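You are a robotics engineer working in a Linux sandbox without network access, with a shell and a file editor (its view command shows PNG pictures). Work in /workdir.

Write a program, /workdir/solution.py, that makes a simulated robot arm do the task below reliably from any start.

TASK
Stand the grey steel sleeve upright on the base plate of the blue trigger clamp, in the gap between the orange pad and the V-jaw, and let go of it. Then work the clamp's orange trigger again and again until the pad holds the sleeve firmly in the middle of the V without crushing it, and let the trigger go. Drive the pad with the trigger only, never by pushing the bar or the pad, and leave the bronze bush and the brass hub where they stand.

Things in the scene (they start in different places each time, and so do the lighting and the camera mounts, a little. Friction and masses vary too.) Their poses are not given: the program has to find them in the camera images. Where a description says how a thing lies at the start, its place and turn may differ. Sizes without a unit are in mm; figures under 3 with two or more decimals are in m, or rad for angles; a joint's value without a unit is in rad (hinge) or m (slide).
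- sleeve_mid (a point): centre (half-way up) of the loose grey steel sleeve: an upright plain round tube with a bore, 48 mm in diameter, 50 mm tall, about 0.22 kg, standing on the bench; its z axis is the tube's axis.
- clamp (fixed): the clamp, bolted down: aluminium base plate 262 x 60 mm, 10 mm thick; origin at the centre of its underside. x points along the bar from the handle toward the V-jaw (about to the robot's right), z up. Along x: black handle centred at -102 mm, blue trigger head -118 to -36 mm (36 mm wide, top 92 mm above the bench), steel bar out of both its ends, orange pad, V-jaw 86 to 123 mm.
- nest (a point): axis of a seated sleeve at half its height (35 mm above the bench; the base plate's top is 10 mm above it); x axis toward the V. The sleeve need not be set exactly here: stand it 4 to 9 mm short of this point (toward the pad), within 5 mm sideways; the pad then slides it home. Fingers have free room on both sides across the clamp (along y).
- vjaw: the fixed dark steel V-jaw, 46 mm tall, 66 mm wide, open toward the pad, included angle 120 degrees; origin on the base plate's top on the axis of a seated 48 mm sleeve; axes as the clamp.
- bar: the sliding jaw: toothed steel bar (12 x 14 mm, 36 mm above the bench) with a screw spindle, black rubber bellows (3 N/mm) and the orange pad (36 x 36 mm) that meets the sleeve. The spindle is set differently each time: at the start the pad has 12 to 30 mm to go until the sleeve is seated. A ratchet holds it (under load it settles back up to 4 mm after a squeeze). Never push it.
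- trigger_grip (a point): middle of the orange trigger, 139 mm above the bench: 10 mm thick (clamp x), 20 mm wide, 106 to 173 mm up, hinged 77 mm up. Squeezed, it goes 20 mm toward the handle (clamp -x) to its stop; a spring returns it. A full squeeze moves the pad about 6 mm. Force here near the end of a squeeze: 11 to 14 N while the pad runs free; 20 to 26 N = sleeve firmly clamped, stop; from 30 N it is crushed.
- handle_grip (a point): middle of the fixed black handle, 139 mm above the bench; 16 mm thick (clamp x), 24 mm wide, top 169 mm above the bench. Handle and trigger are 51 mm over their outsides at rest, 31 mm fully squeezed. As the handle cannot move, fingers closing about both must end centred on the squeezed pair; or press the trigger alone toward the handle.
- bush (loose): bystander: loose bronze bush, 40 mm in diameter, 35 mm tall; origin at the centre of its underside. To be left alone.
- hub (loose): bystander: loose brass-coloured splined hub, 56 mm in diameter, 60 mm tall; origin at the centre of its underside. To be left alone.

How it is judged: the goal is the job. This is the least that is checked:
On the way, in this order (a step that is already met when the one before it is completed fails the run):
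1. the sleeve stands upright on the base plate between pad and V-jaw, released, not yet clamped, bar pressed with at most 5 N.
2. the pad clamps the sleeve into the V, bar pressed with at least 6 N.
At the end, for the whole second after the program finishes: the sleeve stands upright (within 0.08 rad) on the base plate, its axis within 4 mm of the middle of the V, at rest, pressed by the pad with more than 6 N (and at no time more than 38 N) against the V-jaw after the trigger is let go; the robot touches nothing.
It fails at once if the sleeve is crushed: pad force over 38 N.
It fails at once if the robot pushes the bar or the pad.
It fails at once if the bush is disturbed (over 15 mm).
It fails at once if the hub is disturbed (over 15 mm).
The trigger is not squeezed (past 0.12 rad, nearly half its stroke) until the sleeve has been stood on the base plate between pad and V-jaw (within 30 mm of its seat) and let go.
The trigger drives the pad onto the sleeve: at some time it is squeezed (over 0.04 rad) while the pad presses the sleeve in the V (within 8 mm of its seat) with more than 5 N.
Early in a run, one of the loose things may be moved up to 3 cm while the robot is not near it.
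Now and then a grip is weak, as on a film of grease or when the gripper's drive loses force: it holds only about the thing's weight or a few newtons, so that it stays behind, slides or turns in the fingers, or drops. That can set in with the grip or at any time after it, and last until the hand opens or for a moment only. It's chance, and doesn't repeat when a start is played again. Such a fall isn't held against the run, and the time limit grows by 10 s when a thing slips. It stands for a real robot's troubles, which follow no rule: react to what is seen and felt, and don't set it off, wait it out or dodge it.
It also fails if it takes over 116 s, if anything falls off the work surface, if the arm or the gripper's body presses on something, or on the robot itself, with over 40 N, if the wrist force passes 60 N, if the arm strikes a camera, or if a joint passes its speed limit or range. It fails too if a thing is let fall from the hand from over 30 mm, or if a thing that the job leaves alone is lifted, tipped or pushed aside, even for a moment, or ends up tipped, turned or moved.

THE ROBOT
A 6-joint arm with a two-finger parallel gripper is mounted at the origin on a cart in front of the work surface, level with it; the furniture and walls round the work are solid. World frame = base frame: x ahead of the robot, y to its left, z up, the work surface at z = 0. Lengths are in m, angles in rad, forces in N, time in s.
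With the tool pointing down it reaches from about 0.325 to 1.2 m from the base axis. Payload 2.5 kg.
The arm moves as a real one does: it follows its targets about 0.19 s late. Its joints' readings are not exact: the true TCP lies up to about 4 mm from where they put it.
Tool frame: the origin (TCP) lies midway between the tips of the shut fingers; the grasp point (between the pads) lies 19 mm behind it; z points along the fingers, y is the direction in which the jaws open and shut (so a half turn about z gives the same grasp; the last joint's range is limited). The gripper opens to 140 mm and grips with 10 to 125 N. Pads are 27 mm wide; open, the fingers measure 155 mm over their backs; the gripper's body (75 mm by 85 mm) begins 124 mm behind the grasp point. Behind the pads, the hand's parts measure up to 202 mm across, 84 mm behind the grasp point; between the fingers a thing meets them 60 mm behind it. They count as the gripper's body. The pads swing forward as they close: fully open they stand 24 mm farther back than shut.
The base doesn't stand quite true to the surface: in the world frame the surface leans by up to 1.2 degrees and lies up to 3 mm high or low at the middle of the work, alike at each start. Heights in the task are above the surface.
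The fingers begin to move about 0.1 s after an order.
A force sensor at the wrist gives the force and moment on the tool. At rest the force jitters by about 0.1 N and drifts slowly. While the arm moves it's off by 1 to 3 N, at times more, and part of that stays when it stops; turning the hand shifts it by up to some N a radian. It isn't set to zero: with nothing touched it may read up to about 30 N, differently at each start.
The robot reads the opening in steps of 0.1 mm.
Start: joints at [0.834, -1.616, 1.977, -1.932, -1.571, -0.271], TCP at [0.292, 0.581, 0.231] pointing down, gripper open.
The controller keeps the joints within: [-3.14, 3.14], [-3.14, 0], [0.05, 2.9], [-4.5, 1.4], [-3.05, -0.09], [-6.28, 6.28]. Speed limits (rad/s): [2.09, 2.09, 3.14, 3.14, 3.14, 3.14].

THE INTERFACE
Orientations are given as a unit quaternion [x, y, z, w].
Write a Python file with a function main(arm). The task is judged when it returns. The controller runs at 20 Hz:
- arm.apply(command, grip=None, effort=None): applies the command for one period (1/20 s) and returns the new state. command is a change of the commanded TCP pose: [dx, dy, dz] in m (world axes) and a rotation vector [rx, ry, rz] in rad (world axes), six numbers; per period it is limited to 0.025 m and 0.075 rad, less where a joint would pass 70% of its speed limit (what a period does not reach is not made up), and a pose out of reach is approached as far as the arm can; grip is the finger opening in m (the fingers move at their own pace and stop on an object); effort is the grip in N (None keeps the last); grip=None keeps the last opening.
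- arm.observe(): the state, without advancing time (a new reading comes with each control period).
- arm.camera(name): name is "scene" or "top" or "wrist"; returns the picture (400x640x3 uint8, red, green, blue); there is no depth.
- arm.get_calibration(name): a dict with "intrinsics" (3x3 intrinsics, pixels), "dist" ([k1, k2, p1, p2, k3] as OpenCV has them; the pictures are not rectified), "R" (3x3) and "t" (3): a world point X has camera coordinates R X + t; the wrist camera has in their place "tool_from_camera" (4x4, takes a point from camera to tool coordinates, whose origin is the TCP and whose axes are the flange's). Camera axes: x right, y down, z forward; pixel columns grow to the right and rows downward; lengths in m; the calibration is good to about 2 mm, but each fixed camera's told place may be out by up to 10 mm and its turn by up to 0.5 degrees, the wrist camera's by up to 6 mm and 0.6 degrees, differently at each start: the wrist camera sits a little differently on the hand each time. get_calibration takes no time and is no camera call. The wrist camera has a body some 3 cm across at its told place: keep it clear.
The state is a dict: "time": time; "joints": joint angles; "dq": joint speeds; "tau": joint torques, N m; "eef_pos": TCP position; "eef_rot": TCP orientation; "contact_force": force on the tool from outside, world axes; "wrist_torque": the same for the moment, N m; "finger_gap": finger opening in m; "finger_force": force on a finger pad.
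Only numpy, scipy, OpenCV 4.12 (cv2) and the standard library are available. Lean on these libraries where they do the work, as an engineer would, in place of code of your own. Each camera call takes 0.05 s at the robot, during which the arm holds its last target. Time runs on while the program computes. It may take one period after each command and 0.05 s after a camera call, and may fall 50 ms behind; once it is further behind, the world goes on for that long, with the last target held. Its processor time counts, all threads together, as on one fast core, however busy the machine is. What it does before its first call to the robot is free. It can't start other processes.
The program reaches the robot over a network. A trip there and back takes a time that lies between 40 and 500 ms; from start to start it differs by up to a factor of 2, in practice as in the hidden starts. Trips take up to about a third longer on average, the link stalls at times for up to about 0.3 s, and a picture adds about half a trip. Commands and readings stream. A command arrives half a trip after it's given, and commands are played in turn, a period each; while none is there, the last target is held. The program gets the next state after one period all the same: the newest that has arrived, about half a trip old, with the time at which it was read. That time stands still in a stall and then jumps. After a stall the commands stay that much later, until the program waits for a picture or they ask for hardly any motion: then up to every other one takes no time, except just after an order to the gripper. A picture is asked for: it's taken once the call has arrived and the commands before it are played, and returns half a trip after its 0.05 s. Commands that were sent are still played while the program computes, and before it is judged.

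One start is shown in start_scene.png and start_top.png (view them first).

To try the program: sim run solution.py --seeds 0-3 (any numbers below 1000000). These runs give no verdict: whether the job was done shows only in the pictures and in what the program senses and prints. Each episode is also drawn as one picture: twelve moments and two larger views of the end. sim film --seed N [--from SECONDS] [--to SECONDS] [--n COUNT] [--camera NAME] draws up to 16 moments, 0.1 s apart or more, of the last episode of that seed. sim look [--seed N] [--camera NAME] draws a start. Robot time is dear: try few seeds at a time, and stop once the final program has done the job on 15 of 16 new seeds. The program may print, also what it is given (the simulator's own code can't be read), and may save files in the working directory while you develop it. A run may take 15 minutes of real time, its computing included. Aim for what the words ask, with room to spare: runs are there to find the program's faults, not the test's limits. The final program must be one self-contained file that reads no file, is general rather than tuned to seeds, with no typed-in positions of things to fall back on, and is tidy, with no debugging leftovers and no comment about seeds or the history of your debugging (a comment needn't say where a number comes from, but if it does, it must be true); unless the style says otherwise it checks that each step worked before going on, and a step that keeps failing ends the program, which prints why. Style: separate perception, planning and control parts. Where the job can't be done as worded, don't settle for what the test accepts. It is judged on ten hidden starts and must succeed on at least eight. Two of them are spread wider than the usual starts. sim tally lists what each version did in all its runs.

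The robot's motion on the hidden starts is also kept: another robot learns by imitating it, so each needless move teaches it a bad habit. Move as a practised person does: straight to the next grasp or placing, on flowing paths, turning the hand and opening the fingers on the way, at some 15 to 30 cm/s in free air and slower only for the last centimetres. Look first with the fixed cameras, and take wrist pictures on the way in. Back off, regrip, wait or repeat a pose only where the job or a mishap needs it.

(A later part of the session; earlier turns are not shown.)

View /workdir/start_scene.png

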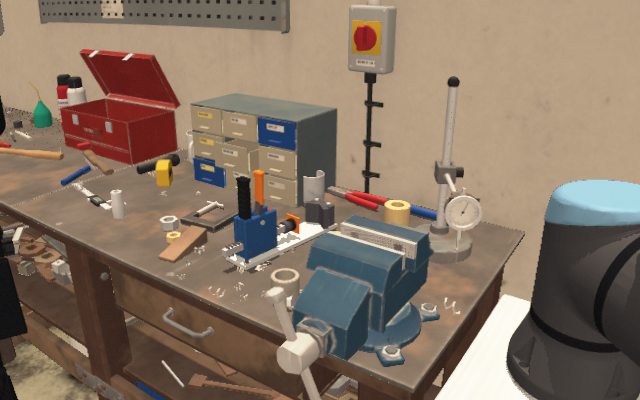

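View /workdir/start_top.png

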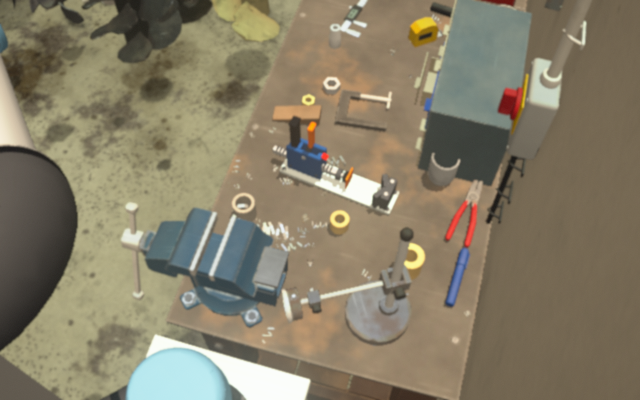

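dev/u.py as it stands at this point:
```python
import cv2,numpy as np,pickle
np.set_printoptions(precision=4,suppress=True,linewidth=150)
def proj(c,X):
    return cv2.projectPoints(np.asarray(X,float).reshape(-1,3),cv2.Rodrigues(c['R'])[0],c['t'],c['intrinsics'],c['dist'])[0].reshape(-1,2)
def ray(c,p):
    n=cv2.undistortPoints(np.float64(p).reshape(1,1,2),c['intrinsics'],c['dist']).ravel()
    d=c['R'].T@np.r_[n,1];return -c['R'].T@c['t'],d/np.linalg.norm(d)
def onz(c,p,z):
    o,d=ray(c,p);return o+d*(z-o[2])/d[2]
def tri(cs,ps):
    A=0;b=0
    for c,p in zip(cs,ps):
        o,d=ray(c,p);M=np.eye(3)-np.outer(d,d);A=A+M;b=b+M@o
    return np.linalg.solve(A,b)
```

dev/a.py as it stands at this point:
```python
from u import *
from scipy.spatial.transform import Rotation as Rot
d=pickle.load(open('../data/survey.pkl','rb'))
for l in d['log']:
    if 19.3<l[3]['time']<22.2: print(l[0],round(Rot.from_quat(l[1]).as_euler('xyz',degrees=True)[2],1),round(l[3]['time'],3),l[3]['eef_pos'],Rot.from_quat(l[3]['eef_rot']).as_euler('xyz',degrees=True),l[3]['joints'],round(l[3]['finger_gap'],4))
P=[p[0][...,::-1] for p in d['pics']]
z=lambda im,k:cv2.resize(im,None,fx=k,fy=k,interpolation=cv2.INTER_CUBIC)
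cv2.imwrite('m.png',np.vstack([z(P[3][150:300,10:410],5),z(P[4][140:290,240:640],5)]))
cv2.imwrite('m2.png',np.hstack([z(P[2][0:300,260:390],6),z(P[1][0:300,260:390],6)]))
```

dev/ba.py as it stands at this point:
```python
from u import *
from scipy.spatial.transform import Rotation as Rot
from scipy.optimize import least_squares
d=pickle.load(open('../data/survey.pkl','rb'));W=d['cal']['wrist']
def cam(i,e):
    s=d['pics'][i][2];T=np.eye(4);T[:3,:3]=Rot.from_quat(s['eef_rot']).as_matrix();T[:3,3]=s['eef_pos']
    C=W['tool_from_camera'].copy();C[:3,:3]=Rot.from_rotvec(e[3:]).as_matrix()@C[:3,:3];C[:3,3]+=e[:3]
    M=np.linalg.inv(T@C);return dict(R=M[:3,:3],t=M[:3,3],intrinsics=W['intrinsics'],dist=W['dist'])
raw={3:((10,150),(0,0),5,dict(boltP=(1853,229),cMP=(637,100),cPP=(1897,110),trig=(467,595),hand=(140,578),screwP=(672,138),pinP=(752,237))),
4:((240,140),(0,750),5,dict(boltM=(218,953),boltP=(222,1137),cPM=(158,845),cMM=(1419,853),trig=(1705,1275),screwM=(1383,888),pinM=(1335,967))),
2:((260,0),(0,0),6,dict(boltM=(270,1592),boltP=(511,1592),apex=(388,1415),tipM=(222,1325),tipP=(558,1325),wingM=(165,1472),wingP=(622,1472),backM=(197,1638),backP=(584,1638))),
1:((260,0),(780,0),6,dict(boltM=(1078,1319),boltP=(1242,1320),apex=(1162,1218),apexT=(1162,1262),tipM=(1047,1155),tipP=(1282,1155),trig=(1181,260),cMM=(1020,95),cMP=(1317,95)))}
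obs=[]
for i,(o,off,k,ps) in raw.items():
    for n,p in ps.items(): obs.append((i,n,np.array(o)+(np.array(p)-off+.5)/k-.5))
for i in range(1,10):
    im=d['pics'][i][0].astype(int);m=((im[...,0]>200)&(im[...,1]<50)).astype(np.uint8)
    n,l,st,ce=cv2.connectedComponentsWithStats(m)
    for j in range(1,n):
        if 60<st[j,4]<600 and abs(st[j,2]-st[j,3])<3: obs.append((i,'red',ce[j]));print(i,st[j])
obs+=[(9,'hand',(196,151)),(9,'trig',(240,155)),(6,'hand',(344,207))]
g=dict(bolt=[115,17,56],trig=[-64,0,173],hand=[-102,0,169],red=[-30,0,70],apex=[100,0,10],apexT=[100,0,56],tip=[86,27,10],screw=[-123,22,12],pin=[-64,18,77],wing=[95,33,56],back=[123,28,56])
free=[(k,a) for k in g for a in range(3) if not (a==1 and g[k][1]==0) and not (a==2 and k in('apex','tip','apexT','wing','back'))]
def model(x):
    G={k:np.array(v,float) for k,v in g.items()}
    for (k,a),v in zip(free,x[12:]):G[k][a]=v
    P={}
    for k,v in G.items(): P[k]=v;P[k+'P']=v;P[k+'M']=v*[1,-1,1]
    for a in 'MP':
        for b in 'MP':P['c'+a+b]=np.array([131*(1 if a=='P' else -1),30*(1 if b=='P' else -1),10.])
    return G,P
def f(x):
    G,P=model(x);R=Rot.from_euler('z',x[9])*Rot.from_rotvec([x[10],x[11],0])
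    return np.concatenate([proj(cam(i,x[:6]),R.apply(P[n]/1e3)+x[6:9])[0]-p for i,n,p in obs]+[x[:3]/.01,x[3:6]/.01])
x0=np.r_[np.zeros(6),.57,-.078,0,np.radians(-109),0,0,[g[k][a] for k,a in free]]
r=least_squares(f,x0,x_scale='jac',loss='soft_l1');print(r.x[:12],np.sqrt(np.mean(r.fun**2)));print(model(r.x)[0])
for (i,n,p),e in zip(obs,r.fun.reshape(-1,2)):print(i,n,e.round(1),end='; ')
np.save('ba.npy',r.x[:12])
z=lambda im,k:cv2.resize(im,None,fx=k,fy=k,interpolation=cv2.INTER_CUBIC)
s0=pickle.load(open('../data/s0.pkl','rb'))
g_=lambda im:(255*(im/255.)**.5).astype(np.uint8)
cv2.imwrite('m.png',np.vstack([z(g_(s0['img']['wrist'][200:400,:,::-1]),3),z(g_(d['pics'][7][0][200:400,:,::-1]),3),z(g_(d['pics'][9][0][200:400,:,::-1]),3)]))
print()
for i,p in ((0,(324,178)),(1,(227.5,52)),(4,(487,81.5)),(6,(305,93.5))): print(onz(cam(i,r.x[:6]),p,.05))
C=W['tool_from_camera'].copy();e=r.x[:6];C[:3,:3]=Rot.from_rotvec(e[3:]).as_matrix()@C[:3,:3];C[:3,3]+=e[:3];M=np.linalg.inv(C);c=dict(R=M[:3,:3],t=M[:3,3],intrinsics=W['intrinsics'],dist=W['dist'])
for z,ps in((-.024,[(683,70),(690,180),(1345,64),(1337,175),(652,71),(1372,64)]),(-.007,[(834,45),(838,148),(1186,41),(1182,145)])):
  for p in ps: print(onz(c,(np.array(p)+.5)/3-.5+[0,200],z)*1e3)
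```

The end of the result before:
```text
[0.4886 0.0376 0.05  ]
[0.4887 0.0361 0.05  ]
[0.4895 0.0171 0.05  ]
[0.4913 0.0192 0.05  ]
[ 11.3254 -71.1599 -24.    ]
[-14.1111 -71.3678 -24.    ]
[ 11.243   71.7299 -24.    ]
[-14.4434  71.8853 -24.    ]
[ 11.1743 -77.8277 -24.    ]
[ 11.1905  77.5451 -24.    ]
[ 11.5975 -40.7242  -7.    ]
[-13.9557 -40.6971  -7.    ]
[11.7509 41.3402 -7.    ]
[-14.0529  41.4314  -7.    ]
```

```bash
cd /workdir/dev; cat > reg.py <<'E'
# approximate calibrations for the `look` pictures, by matching bench-plane features against a calibrated picture
from u import *
d=pickle.load(open('../data/s0.pkl','rb'));c=d['cal']['top']
sift=cv2.SIFT_create(contrastThreshold=.01)
g=lambda im:cv2.createCLAHE(2,(4,4)).apply(cv2.cvtColor(im,cv2.COLOR_RGB2GRAY))
k0,d0=sift.detectAndCompute(g(d['img']['top']),None)
X=np.array([onz(c,k.pt,.005) for k in k0]);ok=(X[:,1]<.15)&(X[:,1]>-.44)&(X[:,0]>.19)
out={}
for s in range(80):
    im=cv2.imread('../looks/top_%d.png'%s)[...,::-1].copy();k1,d1=sift.detectAndCompute(g(im),None)
    m=[a for a,b in cv2.BFMatcher().knnMatch(d0,d1,k=2) if a.distance<.75*b.distance and ok[a.queryIdx]]
    P=X[[a.queryIdx for a in m]];p=np.array([k1[a.trainIdx].pt for a in m])
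    r=cv2.solvePnPRansac(P,p,c['intrinsics'],c['dist'],cv2.Rodrigues(c['R'])[0],c['t'].copy().reshape(3,1),True,reprojectionError=1.5)
    out[s]=(im,dict(c,R=cv2.Rodrigues(r[1])[0],t=r[2].ravel()));print(s,len(r[3]),(-out[s][1]['R'].T@r[2]).ravel().round(2),end=';')
pickle.dump(out,open('../data/looks.pkl','wb'))
E
python3 reg.py; cat > a.py <<'E'
from u import *
d=pickle.load(open('../data/s0.pkl','rb'));d1=pickle.load(open('../data/s1.pkl','rb'))
cs=[d['cal']['scene'],d['cal']['top']]
S=lambda x,y:(150+(x+.5)/3-.5,30+(y+.5)/3-.5);T=lambda x,y:(100+(x+.5)/3-.5,100+(y-1050+.5)/3-.5)
for n,a,b in [('jaw far',(516,538),(412,1437)),('jaw near',(745,590),(336,1622)),('jaw2 far',(478,568),(345,1432)),('handle ball',(315,760),(90,1415)),('hub',(385,940),(92,1510)),('knob',(842,100),(933,1496)),('clampblk',(830,365),(900,1620)),('dial',(885,492),(570,1712)),('cab corner',(378,245),(1005,1112)),('shell',(465,395),(1088,1243)),('bolt',(797,780),(462,1742))]:
    print(n,tri(cs,[S(*a),T(*b)]))
cs=[d1['cal']['scene'],d1['cal']['top']];print(tri(cs,[(458,66),(401,233)]))
E
echo; python3 a.py
```

```text
0 125 [-0.14 -0.25  1.24];1 36 [-0.14 -0.22  1.24];2 16 [-0.09 -0.3   1.32];3 31 [-0.14 -0.36  1.23];4 30 [-0.14 -0.33  1.23];5 41 [-0.09 -0.22  1.29];6 22 [-0.17 -0.34  1.27];7 22 [-0.11 -0.15  1.28];8 24 [-0.18 -0.25  1.25];9 23 [-0.24 -0.28  1.22];10 27 [-0.22 -0.27  1.24];11 19 [-0.15 -0.2   1.25];12 29 [-0.2  -0.27  1.22];13 23 [-0.15 -0.17  1.27];14 17 [-0.16 -0.26  1.25];15 26 [-0.18 -0.45  1.18];16 20 [-0.1  -0.23  1.31];17 50 [-0.16 -0.27  1.23];18 20 [-0.06 -0.21  1.37];19 27 [-0.19 -0.35  1.25];20 7 [ 0.11 -0.19  1.45];21 28 [-0.14 -0.38  1.23];22 21 [ 0.04 -0.33  1.38];23 28 [-0.3  -0.32  1.19];24 21 [-0.19 -0.13  1.26];25 33 [-0.31 -0.3   1.18];26 19 [-0.19 -0.21  1.21];27 22 [-0.21 -0.23  1.26];28 31 [-0.21 -0.43  1.16];29 34 [-0.14 -0.31  1.26];30 31 [-0.18 -0.3   1.25];31 19 [ 0.03 -0.27  1.4 ];32 24 [-0.14 -0.48  1.21];33 22 [-0.2  -0.48  1.18];34 25 [ 0.03 -0.22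  1.37];35 32 [-0.16 -0.23  1.24];36 23 [-0.28 -0.29  1.19];37 29 [-0.13 -0.24  1.26];38 22 [-0.18 -0.31  1.21];39 27 [-0.17 -0.29  1.25];40 18 [-0.07 -0.22  1.34];41 30 [-0.09 -0.29  1.3 ];42 39 [-0.16 -0.51  1.2 ];43 22 [-0.04 -0.19  1.34];44 31 [-0.16 -0.31  1.25];45 33 [-0.18 -0.32  1.22];46 20 [-0.31 -0.28  1.17];47 28 [-0.17 -0.36  1.2 ];48 19 [-0.13 -0.26  1.29];49 33 [-0.16 -0.24  1.26];50 26 [ 0.02 -0.2   1.38];51 31 [-0.19 -0.22  1.23];52 15 [-0.15 -0.28  1.26];53 25 [-0.28 -0.26  1.21];54 27 [-0.13 -0.3   1.28];55 20 [-0.22 -0.21  1.23];56 25 [ 0.23 -0.29  1.35];57 24 [-0.12 -0.25  1.29];58 37 [ 0.34 -0.05  1.37];59 27 [-0.09 -0.23  1.31];60 18 [-0.15 -0.58  1.08];61 21 [-0.05 -0.3   1.32];62 25 [-0.2  -0.2   1.21];63 32 [-0.12 -0.36  1.26];64 21 [-0.03 -0.27  1.35];65 15 [ 0.03 -0.18  1.39];66 19 [-0.23 -0.21  1.21];67 13 [-0.12 -0.3   1.28];68 22 [-0.02 -0.08  1.35];69 17 [-0.29 -0.62  1.01];70 25 [-0.28 -0.22  1.2 ];71 19 [-0.1  -0.27  1.32];72 65 [-0.16 -0.26  1.25];73 30 [-0.18 -0.24  1.24];74 19 [-0.17 -0.35  1.24];75 28 [-0.1  -0.29  1.31];76 29 [-0.24 -0.23  1.22];77 14 [-0.18 -0.27  1.25];78 26 [-0.18 -0.38  1.21];79 15 [-0.23 -0.28  1.18];
jaw far [0.3663 0.0422 0.1573]
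jaw near [0.2388 0.0466 0.1592]
jaw2 far [0.3605 0.0835 0.1576]
handle ball [0.3342 0.2464 0.1451]
hub [0.3014 0.2508 0.072 ]
knob [ 0.3187 -0.2676  0.3372]
clampblk [ 0.3206 -0.2687  0.1688]
dial [ 0.2224 -0.0995  0.1592]
cab corner [ 0.668  -0.2624  0.2105]
shell [ 0.6615 -0.3434  0.0779]
bolt [ 0.2323 -0.0199  0.0213]
[ 0.3182 -0.2536  0.3277]
```

```bash
cd /workdir/dev; python3 - <<'E'
s=open('reg.py').read()
s=s.replace("    out[s]=(im,dict(c,R=cv2.Rodrigues(r[1])[0],t=r[2].ravel()));print(s,len(r[3]),(-out[s][1]['R'].T@r[2]).ravel().round(2),end=';')",
"""    from scipy.optimize import least_squares
    o=-c['R'].T@c['t']
    def mk(x):
        R=cv2.Rodrigues(x[:3])[0]@c['R'];return dict(c,R=R,t=-R@(o+x[3:]))
    I=r[3].ravel();x=least_squares(lambda x:np.r_[(proj(mk(x),P[I])-p[I]).ravel(),x[3:]/.004],np.zeros(6)+1e-4,loss='soft_l1').x
    out[s]=(im,mk(x))""")
open('reg.py','w').write(s)
E
python3 reg.py
cat > /workdir/solution.py <<'E'
"""Stand the steel sleeve in the trigger clamp, then pump the trigger until the sleeve is held firmly.

Perception  finds the clamp and the loose parts in the top and wrist pictures.
Planning    picks a grasp and flowing, collision-free paths.
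Control     streams the paths and works the fingers by feel.
Job         runs the steps in order and checks each one.

Lengths are in m, angles in rad, forces in N.
"""
from collections import namedtuple
from dataclasses import dataclass, replace
from itertools import product

import cv2
import numpy as np
from scipy.interpolate import BPoly
from scipy.ndimage import gaussian_filter1d, uniform_filter1d
from scipy.optimize import least_squares
from scipy.spatial.transform import Rotation

cv2.setNumThreads(1)

MM = 1e-3
PERIOD = 0.05
UP = np.array([0.0, 0.0, 1.0])


class JobError(Exception):
    """A step failed for good; the message says why."""


# ======================================================================================
# Shapes
# ======================================================================================

Tube = namedtuple("Tube", "radius bore height")
SLEEVE = Tube(24 * MM, 17.5 * MM, 50 * MM)
BUSH = Tube(20 * MM, 10 * MM, 35 * MM)
HUB = Tube(28 * MM, 12 * MM, 60 * MM)


def box(x, y, z):
    """The eight corners of a box whose extents are given in mm."""
    return np.array(list(product(x, y, z)), float) * MM


def prism(outline, z):
    """The corners of an upright prism given in mm."""
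    return np.array([(x, y, h) for x, y in outline for h in z], float) * MM


# The clamp, in its own frame: from its description and from wrist pictures.
PLATE_TOP = 10 * MM
NEST_X = 77 * MM
TRIGGER_FACE_X = -59 * MM
TRIGGER_GRIP_Z = 139 * MM
PLATE = box((-131, 131), (-30, 30), (0, 10))
HEAD = box((-118, -36), (-18, 18), (10, 91))
HANDLE = box((-111, -93), (-13, 13), (91, 170))
TRIGGER = box((-69, -59), (-10, 10), (106, 173))
RELEASE_TAB = box((-41, -27), (-7, 7), (82, 85))
BAR = box((-150, 41), (-11, 11), (25, 47))
PAD_RANGE = box((18, 41), (-18, 18), (18, 54))
JAW_WINGS = [prism([(105, 0), (89.4, 27 * s), (98, 32 * s), (116, 0)], (10, 56)) for s in (-1, 1)]
JAW_BACK = box((105, 123), (-28, 28), (10, 56))

# The hand.
FULL_OPENING = 0.14
FINGER_LINK = 0.1
PAD_HALF_WIDTH = 12.8 * MM


def tip_setback(opening):
    """How far behind the TCP the finger tips stand at this opening."""
    swing = np.maximum(np.asarray(opening) / 2 - 4 * MM, 0.0)
    return FINGER_LINK - np.sqrt(FINGER_LINK ** 2 - swing ** 2)


def hand_rotation(heading, lean=0.0):
    """Tool pointing down with its x axis (the camera's side) at `heading`, leaning to that side."""
    angles = np.stack(np.broadcast_arrays(heading, lean, np.pi), axis=-1)
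    return Rotation.from_euler("ZYX", angles)


@dataclass(frozen=True)
class Pose:
    """A hand pose. The heading is not wrapped, so that it follows the last joint."""
    position: np.ndarray
    heading: float
    lean: float = 0.0

    @property
    def rotation(self):
        return hand_rotation(self.heading, self.lean)

    def raised(self, height):
        return replace(self, position=self.position + height * UP)


@dataclass(frozen=True)
class Clamp:
    """The clamp's pose in the world."""
    origin: np.ndarray
    yaw: float
    tilt: tuple = (0.0, 0.0)

    @property
    def rotation(self):
        return Rotation.from_euler("ZYX", [self.yaw, *self.tilt])

    def to_world(self, points):
        return self.rotation.apply(points) + self.origin

    def to_local(self, points):
        return self.rotation.inv().apply(points - self.origin)


# ======================================================================================
# Perception
# ======================================================================================

REACHED_BENCH = ((0.30, 0.82), (-0.40, 0.16))   # x and y range that the pictures are searched over
NOMINAL_CLAMP_YAW = -np.pi / 2                  # "about to the robot's right"


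class View:
    """A picture with its camera's pose, and the colour measures that tell the parts apart."""

    def __init__(self, picture, calibration, rotation, translation, shows_hand=False):
        self.intrinsics = np.asarray(calibration["intrinsics"], float)
        self.distortion = np.asarray(calibration["dist"], float)
        self.rotation, self.translation = np.asarray(rotation, float), np.asarray(translation, float)
        self.eye = -self.rotation.T @ self.translation
        red, green, blue = cv2.split(cv2.GaussianBlur(picture.astype(np.float32), (0, 0), 0.6))
        total = red + green + blue + 30
        self.light = np.log(total)
        self.grey = total / 765
        self.blue = (blue - (red + green) / 2) / total
        self.orange = (red - (green + blue) / 2) / total
        self.yellow = (green - blue - np.abs(red - green)) / total
        self.hidden = np.zeros_like(total)
        if shows_hand:      # the black hand fills the middle of the picture's lower edge
            dark = total < np.median(total[-8:, 280:380]) + 40
            self.hidden = cv2.dilate(dark.astype(np.float32), np.ones((3, 3)))

    def project(self, points):
        seen = np.asarray(points, float).reshape(-1, 3) @ self.rotation.T + self.translation
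        seen[:, 2] = np.maximum(seen[:, 2], 0.02)
        zero = np.zeros(3)
        return cv2.projectPoints(seen, zero, zero, self.intrinsics, self.distortion)[0][:, 0]

    def sample(self, channel, pixels):
        """A channel's values at a 2-D array of pixels; NaN off the picture and on the hand."""
        pixels = pixels.astype(np.float32)
        values = cv2.remap(channel, pixels, None, cv2.INTER_LINEAR)
        hidden = cv2.remap(self.hidden, pixels, None, cv2.INTER_NEAREST, borderValue=1)
        return np.where(hidden > 0, np.nan, values)

    def level_pixels(self, grid, height):
        """The pixel of each cell of a level grid at this height."""
        cell_to_world = [[0, grid.step, grid.x], [grid.step, 0, grid.y], [0, 0, height]]
        homography = self.rotation @ cell_to_world + np.outer(self.translation, UP)
        return cv2.initUndistortRectifyMap(self.intrinsics, self.distortion, np.linalg.inv(homography),
                                           np.eye(3), grid.shape[::-1], cv2.CV_32FC2)[0]


class Grid:
    """A level grid over an area (rows along x, columns along y), with a border to shift templates in."""

    def __init__(self, area, step, border):
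        (x0, x1), (y0, y1) = area
        self.step, self.border = step, int(border / step) + 2
        self.x, self.y = x0 - self.border * step, y0 - self.border * step
        self.inner = (int((x1 - x0) / step) + 1, int((y1 - y0) / step) + 1)
        self.shape = tuple(n + 2 * self.border for n in self.inner)

    def shifted(self, values, dx, dy):
        row, column = self.border + round(dx / self.step), self.border + round(dy / self.step)
        return values[row:row + self.inner[0], column:column + self.inner[1]]

    def places(self):
        """The x and y of the inner cells."""
        return (np.moveaxis(np.indices(self.inner), 0, -1) + self.border) * self.step + [self.x, self.y]

    def best(self, scores):
        cell = np.unravel_index(np.argmax(scores), self.inner)
        return (np.array(cell) + self.border) * self.step + [self.x, self.y], float(scores[cell])


def area_around(point, reach):
    return [(c - reach, c + reach) for c in point[:2]]


def search_clamp(view, near=None):
    """Match a coarse colour template of the clamp. Returns its pose and a score up to about 1."""
    if near is None:
        grid, yaws = Grid(REACHED_BENCH, 4 * MM, 0.14), NOMINAL_CLAMP_YAW + np.radians(np.arange(-66, 67, 3))
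    else:
        grid, yaws = Grid(area_around(near.origin, 0.036), 2 * MM, 0.14), near.yaw + np.radians(np.arange(-8, 9, 1))
    blue, orange = np.clip(view.blue / 0.2, 0, 1), np.clip((view.orange - 0.15) / 0.2, 0, 1)
    light = np.clip((view.light - np.median(view.light[100:300])) / 0.5, -1, 1)
    outline = [(x, y) for x in range(-30, 90, 20) for y in (-1, 1)]
    template = [    # channel, height in mm, weight, places in mm
        (blue, 40, 0.15, [(x, y) for x in (-110, -77, -44) for y in (-12, 12)]),
        (blue, 80, 0.10, [(x, y) for x in (-110, -77, -48) for y in (-14, 14)]),
        (orange, 84, 0.10, [(-34, 0)]),
        (orange, 125, 0.08, [(-64, -4), (-64, 4)]),
        (orange, 165, 0.08, [(-64, -4), (-64, 4)]),
        (light, 10, 0.30, [(x, 24 * y) for x, y in outline]),
        (light, 10, -0.20, [(x, 40 * y) for x, y in outline]),
        (light, 45, -0.15, [(x, y) for x in (106, 118) for y in (-20, 0, 20)]),
    ]
    layers = [weight / len(places) * np.nan_to_num(view.sample(channel, view.level_pixels(grid, height * MM)))
              for channel, height, weight, places in template]
    best = (None, -np.inf)
    for yaw in yaws:
        turn = Rotation.from_euler("z", yaw).as_matrix()[:2, :2]
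        scores = np.zeros(grid.inner, np.float32)
        for layer, (*_, places) in zip(layers, template):
            for offset in np.array(places) @ turn.T * MM:
                scores += grid.shifted(layer, *offset)
        place, score = grid.best(scores)
        if score > best[1]:
            best = (Clamp(np.r_[place, 0.0], yaw), score)
    return best


def rim_scores(view, grid, tube, base):
    """How well each cell matches the light top rim of an upright tube standing at height `base`."""
    pixels = view.level_pixels(grid, base + tube.height)
    light, yellow = view.sample(view.light, pixels), view.sample(view.yellow, pixels)
    brass = np.clip((yellow - 0.02) / 0.04, 0, 1)
    right_colour = 1 - brass if tube is SLEEVE else brass
    radii = (tube.bore - 3.5 * MM, (tube.bore + tube.radius) / 2, tube.radius + 4 * MM)
    angles = np.arange(24) * 2 * np.pi / 24
    scores = np.zeros(grid.inner, np.float32)
    for direction in np.c_[np.cos(angles), np.sin(angles)]:
        inside, rim, outside = (grid.shifted(light, *(r * direction)) for r in radii)
        colour = grid.shifted(right_colour, *(radii[1] * direction))
        contrast = np.clip(np.minimum(rim - inside, np.abs(rim - outside)) / 0.15, -0.5, 1)
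        if tube is not SLEEVE:      # brass shows by its colour even in shade
            contrast = 0.7 + 0.3 * contrast - 0.5 * grid.shifted(brass, *(radii[2] * direction))
        scores += np.nan_to_num(colour * contrast)
    return scores / len(angles)


def search_tube(view, tube, area=REACHED_BENCH, base=0.0, taken=()):
    """The best place (centre of the underside) for a tube, away from `taken` places, and its score."""
    grid = Grid(area, 1.5 * MM, tube.radius + 4 * MM)
    scores = rim_scores(view, grid, tube, base)
    for other in taken:
        scores[np.linalg.norm(grid.places() - other[:2], axis=-1) < 0.04] = -1
    place, score = grid.best(scores)
    return np.r_[place, base], score


def find_steps(view, channel, pixels, normals, reach, least):
    """Along each outward normal, find where the channel falls most steeply.

    Returns the edge pixels and which of them were found with a fall of `least` per pixel.
    """
    offsets = np.arange(-reach - 1, reach + 1.25, 0.5)
    profiles = view.sample(channel, pixels[:, None] + offsets[:, None] * normals[:, None])
    fall = np.nan_to_num(profiles[:, :-2] - profiles[:, 2:], nan=np.inf)
    clear = np.isfinite(fall).all(axis=1)
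    fall[~clear] = 0
    peak = np.argmax(fall[:, 1:-1], axis=1) + 1
    before, at, after = (fall[np.arange(len(fall)), peak + i] for i in (-1, 0, 1))
    found = clear & (at > least) & (at >= before) & (at >= after)
    shift = offsets[peak + 1] + 0.25 * (after - before) / np.maximum(2 * at - before - after, 1e-6)
    return pixels + shift[:, None] * normals, found


def fit_edges(measure, project, start, spread, reaches):
    """Fit model parameters to picture edges, with `start` +- `spread` as the prior.

    measure(parameters, reach) gives model points, their edge pixels and normals;
    project(parameters, points) gives the points' pixels. Returns the parameters and
    the number of edge points that agree with them.
    """
    start, spread = np.asarray(start, float), np.asarray(spread, float)
    scaled, agreeing = np.zeros(len(start)), 0
    for reach in reaches:
        points, edges, normals = measure(start + scaled * spread, reach)
        if len(points) < 8:
            return start, 0

        def misses(values):
            return np.sum((project(start + values * spread, points) - edges) * normals, axis=1)

        scaled = least_squares(lambda values: np.r_[misses(values), values], scaled,
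                               loss="cauchy", f_scale=max(reach / 3, 0.7), max_nfev=6).x
        agreeing = int(np.sum(np.abs(misses(scaled)) < 1.2))
    return start + scaled * spread, agreeing


def outline_points(view, corners, to_world, spacing=4.0):
    """Points along a convex part's outline in the picture, their outward normals, and the outline."""
    pixels = view.project(to_world(corners))
    hull = cv2.convexHull(pixels.astype(np.float32), returnPoints=False).ravel()
    points, normals = [np.empty((0, 3))], [np.empty((0, 2))]
    for a, b in zip(hull, np.roll(hull, -1)):
        along = pixels[b] - pixels[a]
        length = np.linalg.norm(along)
        count = min(int(length / spacing), 60)
        if count > 1:
            points.append(np.linspace(corners[a], corners[b], count + 2)[1:-1])
            normals.append(np.tile([along[1] / length, -along[0] / length], (count, 1)))
    return np.vstack(points), np.vstack(normals), pixels[hull]


def fit_clamp(view, guess, covered=None):
    """Refine the clamp's pose on its outlines. `covered` are world points of a thing in front of it."""
    dark = -view.grey
    parts = [   # highest first: corners, the channel that falls at the outline, least fall
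        (HANDLE, None, 0), (TRIGGER, view.orange, 0.05), (RELEASE_TAB, view.orange, 0.1), (HEAD, view.blue, 0.03),
        (JAW_WINGS[0], dark, 0.06), (JAW_WINGS[1], dark, 0.06), (JAW_BACK, None, 0), (PAD_RANGE, None, 0),
        (BAR, None, 0), (PLATE[1::2], view.grey, 0.05)]

    def clamp_of(values):
        return Clamp(values[:3], values[3], tuple(values[4:]))

    def measure(values, reach):
        clamp = clamp_of(values)
        cover = np.zeros(view.grey.shape, np.uint8)
        if covered is not None:
            cv2.fillConvexPoly(cover, cv2.convexHull(view.project(covered).astype(np.int32)), 1)
        matches = []
        for corners, channel, least in parts:
            points, normals, outline = outline_points(view, corners, clamp.to_world)
            if channel is not None and len(points):
                pixels = view.project(clamp.to_world(points))
                edges, found = find_steps(view, channel, pixels, normals, reach, least)
                beside = (pixels[:, None] + np.array([[-2], [2]]) * normals[:, None]).astype(np.float32)
                found &= ~cv2.remap(cover, beside, None, cv2.INTER_NEAREST).any(axis=1)
                if channel is dark:     # the jaw is sharp only where the light plate lies behind it
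                    found &= (points[:, 0] < 105 * MM) & (np.abs(points[:, 1]) < 26 * MM)
                matches.append((points[found], edges[found], normals[found]))
            cv2.fillConvexPoly(cover, np.round(outline).astype(np.int32), 1)
        return [np.concatenate(column) for column in zip(*matches)]

    values, agreeing = fit_edges(measure, lambda v, points: view.project(clamp_of(v).to_world(points)),
                                 [*guess.origin, guess.yaw, *guess.tilt],
                                 [0.01, 0.01, 0.003, 0.05, 0.006, 0.006], (6, 3, 2))
    return clamp_of(values), agreeing


def fit_sleeve(view, base, tilt_axis=None):
    """Refine a sleeve's pose on the two edges of its top rim.

    A held sleeve may have slid, and turned about `tilt_axis`. Returns the centre of
    its underside, that turn, and the share of the edge points that agree.
    """
    angles = np.arange(48) * 2 * np.pi / 48
    ring = np.c_[np.cos(angles), np.sin(angles), 0 * angles]
    held = tilt_axis is not None

    def turn(values):
        return Rotation.from_rotvec(values[3] * (tilt_axis if held else UP))

    def project(values, points):
        return view.project(turn(values).apply(points) + values[:3])

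    def measure(values, reach):
        matches = []
        for radius, outward in ((SLEEVE.radius, 1), (SLEEVE.bore, -1)):
            pixels = project(values, radius * ring)
            along = np.roll(pixels, 1, axis=0) - np.roll(pixels, -1, axis=0)
            normals = np.c_[along[:, 1], -along[:, 0]] / np.linalg.norm(along, axis=1)[:, None]
            normals *= outward * np.sign(normals[0] @ (pixels[0] - pixels.mean(axis=0)))
            edges, found = find_steps(view, view.grey, pixels, normals, reach, 0.02)
            matches.append((radius * ring[found], edges[found], normals[found]))
        return [np.concatenate(column) for column in zip(*matches)]

    spread = [0.01, 0.01, 0.01, 0.05] if held else [0.01, 0.01, 0.003, 0.01]
    values, agreeing = fit_edges(measure, project, [*(base + SLEEVE.height * UP), 0.0], spread, (4, 2.5, 2))
    return values[:3] - turn(values).apply(SLEEVE.height * UP), values[3], agreeing / (2 * len(ring))


def wrist_view(picture, calibration, mount, tool_rotation, tool_position, shows_hand=True):
    rotation = (tool_rotation.as_matrix() @ mount[:3, :3]).T
    eye = tool_rotation.apply(mount[:3, 3]) + tool_position
    return View(picture, calibration, rotation, -rotation @ eye, shows_hand)


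def calibrate_mount(picture, calibration, opening):
    """Correct the wrist camera's told mount so that the finger tips appear where they are.

    Returns the mount, or None if the tips are not made out.
    """
    told = np.asarray(calibration["tool_from_camera"], float)
    view = wrist_view(picture, calibration, told, Rotation.identity(), np.zeros(3), shows_hand=False)
    dark = -view.light
    points, outward = [], []
    for side in (-1, 1):    # the tip's edge on the pad's face, and its end edge on the camera's side
        y, z = side * (opening / 2 + 0.5 * MM), -tip_setback(opening)
        points += [(x, y, z) for x in np.linspace(-9, 9, 8) * MM]
        points += [(PAD_HALF_WIDTH, y + side * d, z) for d in np.linspace(1.5, 4.5, 6) * MM]
        outward += [(0, -side * MM, 0)] * 8 + [(MM, 0, 0)] * 6
    points = np.array(points)
    normals = view.project(points + outward) - view.project(points)
    normals /= np.linalg.norm(normals, axis=1)[:, None]

    def project(values, at):
        return view.project(Rotation.from_rotvec(values[3:]).inv().apply(at - told[:3, 3] - values[:3]) + told[:3, 3])

    def measure(values, reach):
        edges, found = find_steps(view, dark, project(values, points), normals, reach, 0.15)
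        return points[found], edges[found], normals[found]

    shifts = np.array(list(product(np.arange(-12, 12.5, 0.75), repeat=2))) * MM
    shifted = view.project(points + np.c_[shifts, 0 * shifts[:, 0]][:, None]).reshape(len(shifts), -1, 2)
    contrast = view.sample(dark, shifted - 2.5 * normals) - view.sample(dark, shifted + 2.5 * normals)
    shift = shifts[np.argmax(np.nansum(contrast, axis=1))]
    values, agreeing = fit_edges(measure, project, [*-shift, 0, 0, 0, 0], [0.004] * 3 + [0.005] * 3, (5, 3, 2))
    if agreeing < 0.6 * len(points):
        return None
    mount = told.copy()
    mount[:3, :3] = Rotation.from_rotvec(values[3:]).as_matrix() @ told[:3, :3]
    mount[:3, 3] += values[:3]
    return mount
E
cat > t1.py <<'E'
import sys,time;sys.path.insert(0,'..')
from u import *
from solution import *
L=pickle.load(open('../data/looks.pkl','rb'));ims=[]
for s,(im,c) in L.items():
    t=time.process_time();v=View(im,c,c['R'],c['t']);cl,sc=search_clamp(v);t1=time.process_time()
    sl,ss=search_tube(v,SLEEVE);t2=time.process_time();s2,ss2=search_tube(v,SLEEVE,taken=[sl]);h,hs=search_tube(v,HUB);b,bs=search_tube(v,BUSH,taken=[h])
    print(s,cl.origin[:2],round(np.degrees(cl.yaw)),'%.2f'%sc,sl[:2],'%.2f %.2f | %.2f %.2f  t %.2f %.2f'%(ss,ss2,hs,bs,t1-t,t2-t1))
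    o=im[...,::-1].copy()
    for P in (PLATE,TRIGGER): cv2.polylines(o,[cv2.convexHull(v.project(cl.to_world(P)).astype(np.int32))],True,(0,255,0))
    for p,T,col in((sl,SLEEVE,(0,0,255)),(h,HUB,(255,0,0)),(b,BUSH,(255,0,255))):cv2.circle(o,tuple(v.project(p+T.height*UP)[0].round().astype(int)),3,col,-1)
    o=o[100:320,210:460].copy();cv2.putText(o,str(s),(2,14),0,.5,(0,255,0));ims.append(o)
cv2.imwrite('m.png',np.vstack([np.hstack(ims[i:i+8]) for i in range(0,80,8)]))
E
python3 t1.py
```

View /workdir/dev/m.png

```text
0 [ 0.568 -0.08 ] -111 0.83 [0.4935 0.0335] 0.94 0.75 | 0.84 0.67  t 0.03 0.01
1 [ 0.6   -0.024] -63 0.78 [ 0.564  -0.1675] 0.73 0.64 | 0.81 0.82  t 0.03 0.01
2 [ 0.644 -0.012] -90 0.75 [ 0.5235 -0.0325] 0.92 0.87 | 0.66 0.63  t 0.02 0.01
3 [ 0.572 -0.036] -105 0.74 [ 0.411  -0.1585] 1.00 0.74 | 0.89 0.89  t 0.03 0.01
4 [ 0.588 -0.16 ] -123 0.72 [0.564 0.041] 0.91 0.69 | 0.89 0.74  t 0.03 0.01
5 [ 0.596 -0.128] -111 0.76 [ 0.492  -0.0535] 0.80 0.76 | 0.88 0.73  t 0.03 0.01
6 [ 0.508 -0.004] -72 0.67 [ 0.5205 -0.2545] 1.00 0.83 | 0.88 0.89  t 0.03 0.01
7 [ 0.536 -0.08 ] -123 0.76 [0.4485 0.0155] 0.98 0.80 | 0.74 0.86  t 0.02 0.01
8 [ 0.584 -0.012] -93 0.75 [ 0.5475 -0.124 ] 0.85 0.72 | 0.84 0.84  t 0.03 0.01
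9 [ 0.648 -0.076] -75 0.74 [ 0.573 -0.169] 0.93 0.78 | 0.85 0.84  t 0.03 0.01
10 [ 0.648 -0.072] -87 0.76 [ 0.549  -0.0955] 0.94 0.83 | 0.89 0.48  t 0.03 0.01
11 [ 0.532 -0.008] -81 0.83 [ 0.441  -0.1705] 1.00 0.95 | 0.86 0.70  t 0.03 0.01
12 [ 0.584 -0.144] -129 0.81 [ 0.531 -0.079] 0.98 0.74 | 0.85 0.70  t 0.02 0.01
13 [ 0.532 -0.112] -105 0.70 [ 0.48 -0.22] 0.76 0.71 | 0.84 0.86  t 0.02 0.01
14 [0.54 0.  ] -90 0.82 [ 0.4425 -0.0715] 0.89 0.88 | 0.71 0.94  t 0.02 0.01
15 [ 0.56  -0.116] -111 0.62 [ 0.414  -0.1405] 0.99 0.72 | 0.87 0.73  t 0.02 0.01
16 [ 0.668 -0.08 ] -84 0.78 [ 0.6465 -0.1915] 0.89 0.84 | 0.88 0.83  t 0.02 0.01
17 [ 0.604 -0.108] -117 0.67 [ 0.5355 -0.01  ] 0.95 0.73 | 0.86 0.67  t 0.02 0.01
18 [ 0.616 -0.088] -93 0.75 [ 0.5925 -0.196 ] 0.93 0.91 | 0.65 0.59  t 0.02 0.01
19 [ 0.644 -0.056] -93 0.77 [ 0.4455 -0.2035] 1.00 0.90 | 0.88 0.90  t 0.02 0.01
20 [ 0.536 -0.056] -81 0.77 [0.444  0.0005] 0.87 0.77 | 0.84 0.80  t 0.03 0.01
21 [ 0.588 -0.144] -123 0.68 [0.507  0.0515] 0.99 0.72 | 0.92 0.65  t 0.02 0.01
22 [ 0.5   -0.176] -96 0.74 [0.5265 0.0215] 0.95 0.79 | 0.88 0.96  t 0.03 0.01
23 [ 0.632 -0.152] -108 0.80 [ 0.531 -0.172] 0.96 0.83 | 0.85 0.85  t 0.02 0.01
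24 [0.552 0.   ] -90 0.72 [ 0.447 -0.169] 0.99 0.88 | 0.86 0.87  t 0.03 0.01
25 [ 0.484 -0.02 ] -108 0.70 [ 0.4575 -0.2695] 0.78 0.70 | 0.86 0.89  t 0.03 0.01
26 [ 0.636 -0.056] -66 0.72 [ 0.438  -0.2995] 1.00 0.67 | 0.87 0.88  t 0.02 0.01
27 [ 0.64 -0.04] -96 0.79 [ 0.5055 -0.109 ] 0.90 0.85 | 0.66 0.68  t 0.03 0.01
28 [ 0.624 -0.092] -87 0.82 [ 0.4725 -0.0685] 1.00 0.87 | 0.86 0.66  t 0.02 0.01
29 [ 0.528 -0.084] -117 0.75 [0.4815 0.05  ] 0.92 0.75 | 0.67 0.58  t 0.02 0.01
30 [ 0.532 -0.176] -117 0.77 [0.5565 0.008 ] 0.94 0.78 | 0.88 0.88  t 0.02 0.01
31 [ 0.664 -0.06 ] -81 0.78 [ 0.648 -0.172] 0.87 0.77 | 0.82 0.82  t 0.02 0.01
32 [ 0.548 -0.104] -96 0.74 [ 0.4395 -0.193 ] 1.00 0.88 | 0.85 0.87  t 0.02 0.01
33 [ 0.548 -0.12 ] -102 0.73 [0.5175 0.083 ] 1.00 0.82 | 0.87 0.84  t 0.02 0.01
34 [ 0.464 -0.008] -90 0.62 [ 0.4875 -0.2995] 0.78 0.69 | 0.85 0.75  t 0.02 0.01
35 [ 0.64  -0.004] -75 0.61 [ 0.5175 -0.0235] 0.82 0.71 | 0.86 0.86  t 0.02 0.01
36 [ 0.56  -0.108] -111 0.70 [ 0.495  -0.2035] 0.73 0.62 | 0.85 0.85  t 0.02 0.01
37 [ 0.652 -0.016] -90 0.79 [ 0.618 -0.13 ] 0.89 0.84 | 0.84 0.83  t 0.02 0.01
38 [ 0.556 -0.032] -90 0.66 [0.453  0.0545] 0.92 0.84 | 0.88 0.90  t 0.02 0.01
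39 [ 0.664 -0.072] -84 0.75 [0.5205 0.029 ] 0.97 0.87 | 0.86 0.73  t 0.03 0.01
40 [ 0.588 -0.112] -108 0.71 [ 0.459  -0.0145] 0.90 0.81 | 0.87 0.91  t 0.02 0.01
41 [ 0.648 -0.092] -81 0.51 [ 0.537 -0.022] 0.98 0.80 | 0.95 0.42  t 0.02 0.01
42 [ 0.608 -0.192] -111 0.62 [0.5415 0.0995] 0.96 0.81 | 0.88 0.84  t 0.03 0.01
43 [ 0.64 -0.1 ] -60 0.73 [ 0.558 -0.175] 0.70 0.64 | 0.85 0.86  t 0.02 0.01
44 [ 0.608 -0.048] -84 0.81 [ 0.4725 -0.052 ] 0.97 0.90 | 0.88 0.88  t 0.03 0.01
45 [ 0.516 -0.004] -69 0.84 [ 0.5115 -0.2245] 0.87 0.71 | 0.74 0.84  t 0.03 0.01
46 [0.652 0.   ] -84 0.77 [ 0.642 -0.112] 0.82 0.82 | 0.85 0.86  t 0.03 0.01
47 [ 0.556 -0.172] -132 0.82 [0.561 0.083] 1.00 0.74 | 0.86 0.88  t 0.03 0.01
48 [ 0.508 -0.048] -81 0.74 [ 0.4965 -0.16  ] 0.83 0.75 | 0.82 0.88  t 0.03 0.01
49 [ 0.628 -0.088] -84 0.75 [ 0.5475 -0.226 ] 1.00 0.86 | 0.87 0.89  t 0.03 0.01
50 [ 0.508 -0.128] -81 0.86 [ 0.432  -0.2935] 0.88 0.83 | 0.90 0.86  t 0.03 0.01
51 [ 0.592 -0.024] -93 0.74 [ 0.558  -0.1345] 0.85 0.75 | 0.81 0.74  t 0.02 0.01
52 [ 0.632 -0.04 ] -84 0.80 [ 0.513 -0.13 ] 0.93 0.89 | 0.84 0.57  t 0.03 0.01
53 [ 0.58  -0.068] -99 0.77 [0.444 0.056] 0.91 0.86 | 0.86 0.82  t 0.03 0.01
54 [ 0.488 -0.092] -78 0.63 [ 0.453  -0.0025] 0.75 0.75 | 0.94 0.92  t 0.03 0.01
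55 [ 0.656 -0.02 ] -84 0.78 [ 0.633  -0.1315] 0.95 0.94 | 0.85 0.84  t 0.03 0.01
56 [ 0.648 -0.104] -93 0.82 [ 0.477 -0.076] 0.96 0.92 | 0.91 0.63  t 0.03 0.01
57 [ 0.532 -0.04 ] -111 0.74 [ 0.483 -0.259] 0.80 0.73 | 0.86 0.80  t 0.03 0.01
58 [ 0.564 -0.136] -120 0.70 [ 0.444  -0.0985] 1.00 0.73 | 0.85 0.88  t 0.03 0.01
59 [ 0.644 -0.076] -84 0.77 [ 0.5115 -0.0685] 0.95 0.89 | 0.75 0.71  t 0.03 0.01
60 [ 0.568 -0.024] -69 0.67 [ 0.4725 -0.0955] 1.00 0.80 | 0.89 0.87  t 0.03 0.01
61 [ 0.6   -0.008] -102 0.70 [ 0.51   -0.1855] 1.00 0.83 | 0.67 0.71  t 0.02 0.01
62 [ 0.62  -0.008] -99 0.78 [ 0.486 -0.007] 0.98 0.82 | 0.85 0.73  t 0.02 0.01
63 [0.632 0.004] -90 0.74 [0.534 0.017] 0.98 0.88 | 0.90 0.50  t 0.03 0.01
64 [ 0.608 -0.14 ] -105 0.71 [ 0.4725 -0.2665] 0.90 0.84 | 0.84 0.82  t 0.03 0.01
65 [ 0.536 -0.036] -117 0.75 [ 0.4545 -0.0085] 0.84 0.73 | 0.76 0.66  t 0.03 0.01
66 [0.62 0.  ] -60 0.70 [ 0.4845 -0.064 ] 0.87 0.84 | 0.84 0.73  t 0.03 0.01
67 [ 0.528 -0.132] -108 0.74 [ 0.4185 -0.172 ] 0.96 0.78 | 0.86 0.89  t 0.03 0.01
68 [ 0.604 -0.016] -84 0.70 [ 0.534 -0.223] 0.96 0.92 | 0.87 0.87  t 0.03 0.01
69 [ 0.624 -0.08 ] -72 0.68 [ 0.4485 -0.022 ] 1.00 0.70 | 0.70 0.90  t 0.03 0.01
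70 [ 0.588 -0.06 ] -96 0.80 [ 0.4845 -0.0265] 1.00 0.86 | 0.81 0.72  t 0.03 0.01
71 [ 0.488 -0.088] -99 0.52 [ 0.5685 -0.124 ] 0.92 0.67 | 0.94 0.78  t 0.03 0.01
72 [ 0.62  -0.012] -99 0.70 [ 0.5775 -0.1195] 0.87 0.80 | 0.85 0.86  t 0.03 0.01
73 [0.58  0.008] -45 0.73 [ 0.558  -0.0955] 1.00 0.66 | 0.87 0.60  t 0.03 0.01
74 [0.56 0.  ] -75 0.78 [ 0.429 -0.106] 0.94 0.73 | 0.82 0.89  t 0.03 0.01
75 [ 0.496 -0.032] -93 0.75 [ 0.585  -0.1555] 0.98 0.82 | 0.88 0.88  t 0.03 0.01
76 [ 0.572 -0.028] -63 0.86 [ 0.4425 -0.301 ] 0.90 0.69 | 0.84 0.63  t 0.02 0.01
77 [ 0.524 -0.18 ] -96 0.79 [ 0.432  -0.0925] 0.90 0.83 | 0.85 0.87  t 0.03 0.01
78 [ 0.628 -0.036] -81 0.78 [ 0.615  -0.1495] 0.87 0.76 | 0.81 0.84  t 0.03 0.01
79 [ 0.648 -0.016] -78 0.70 [ 0.5535 -0.2335] 0.95 0.91 | 0.87 0.86  t 0.03 0.01
```

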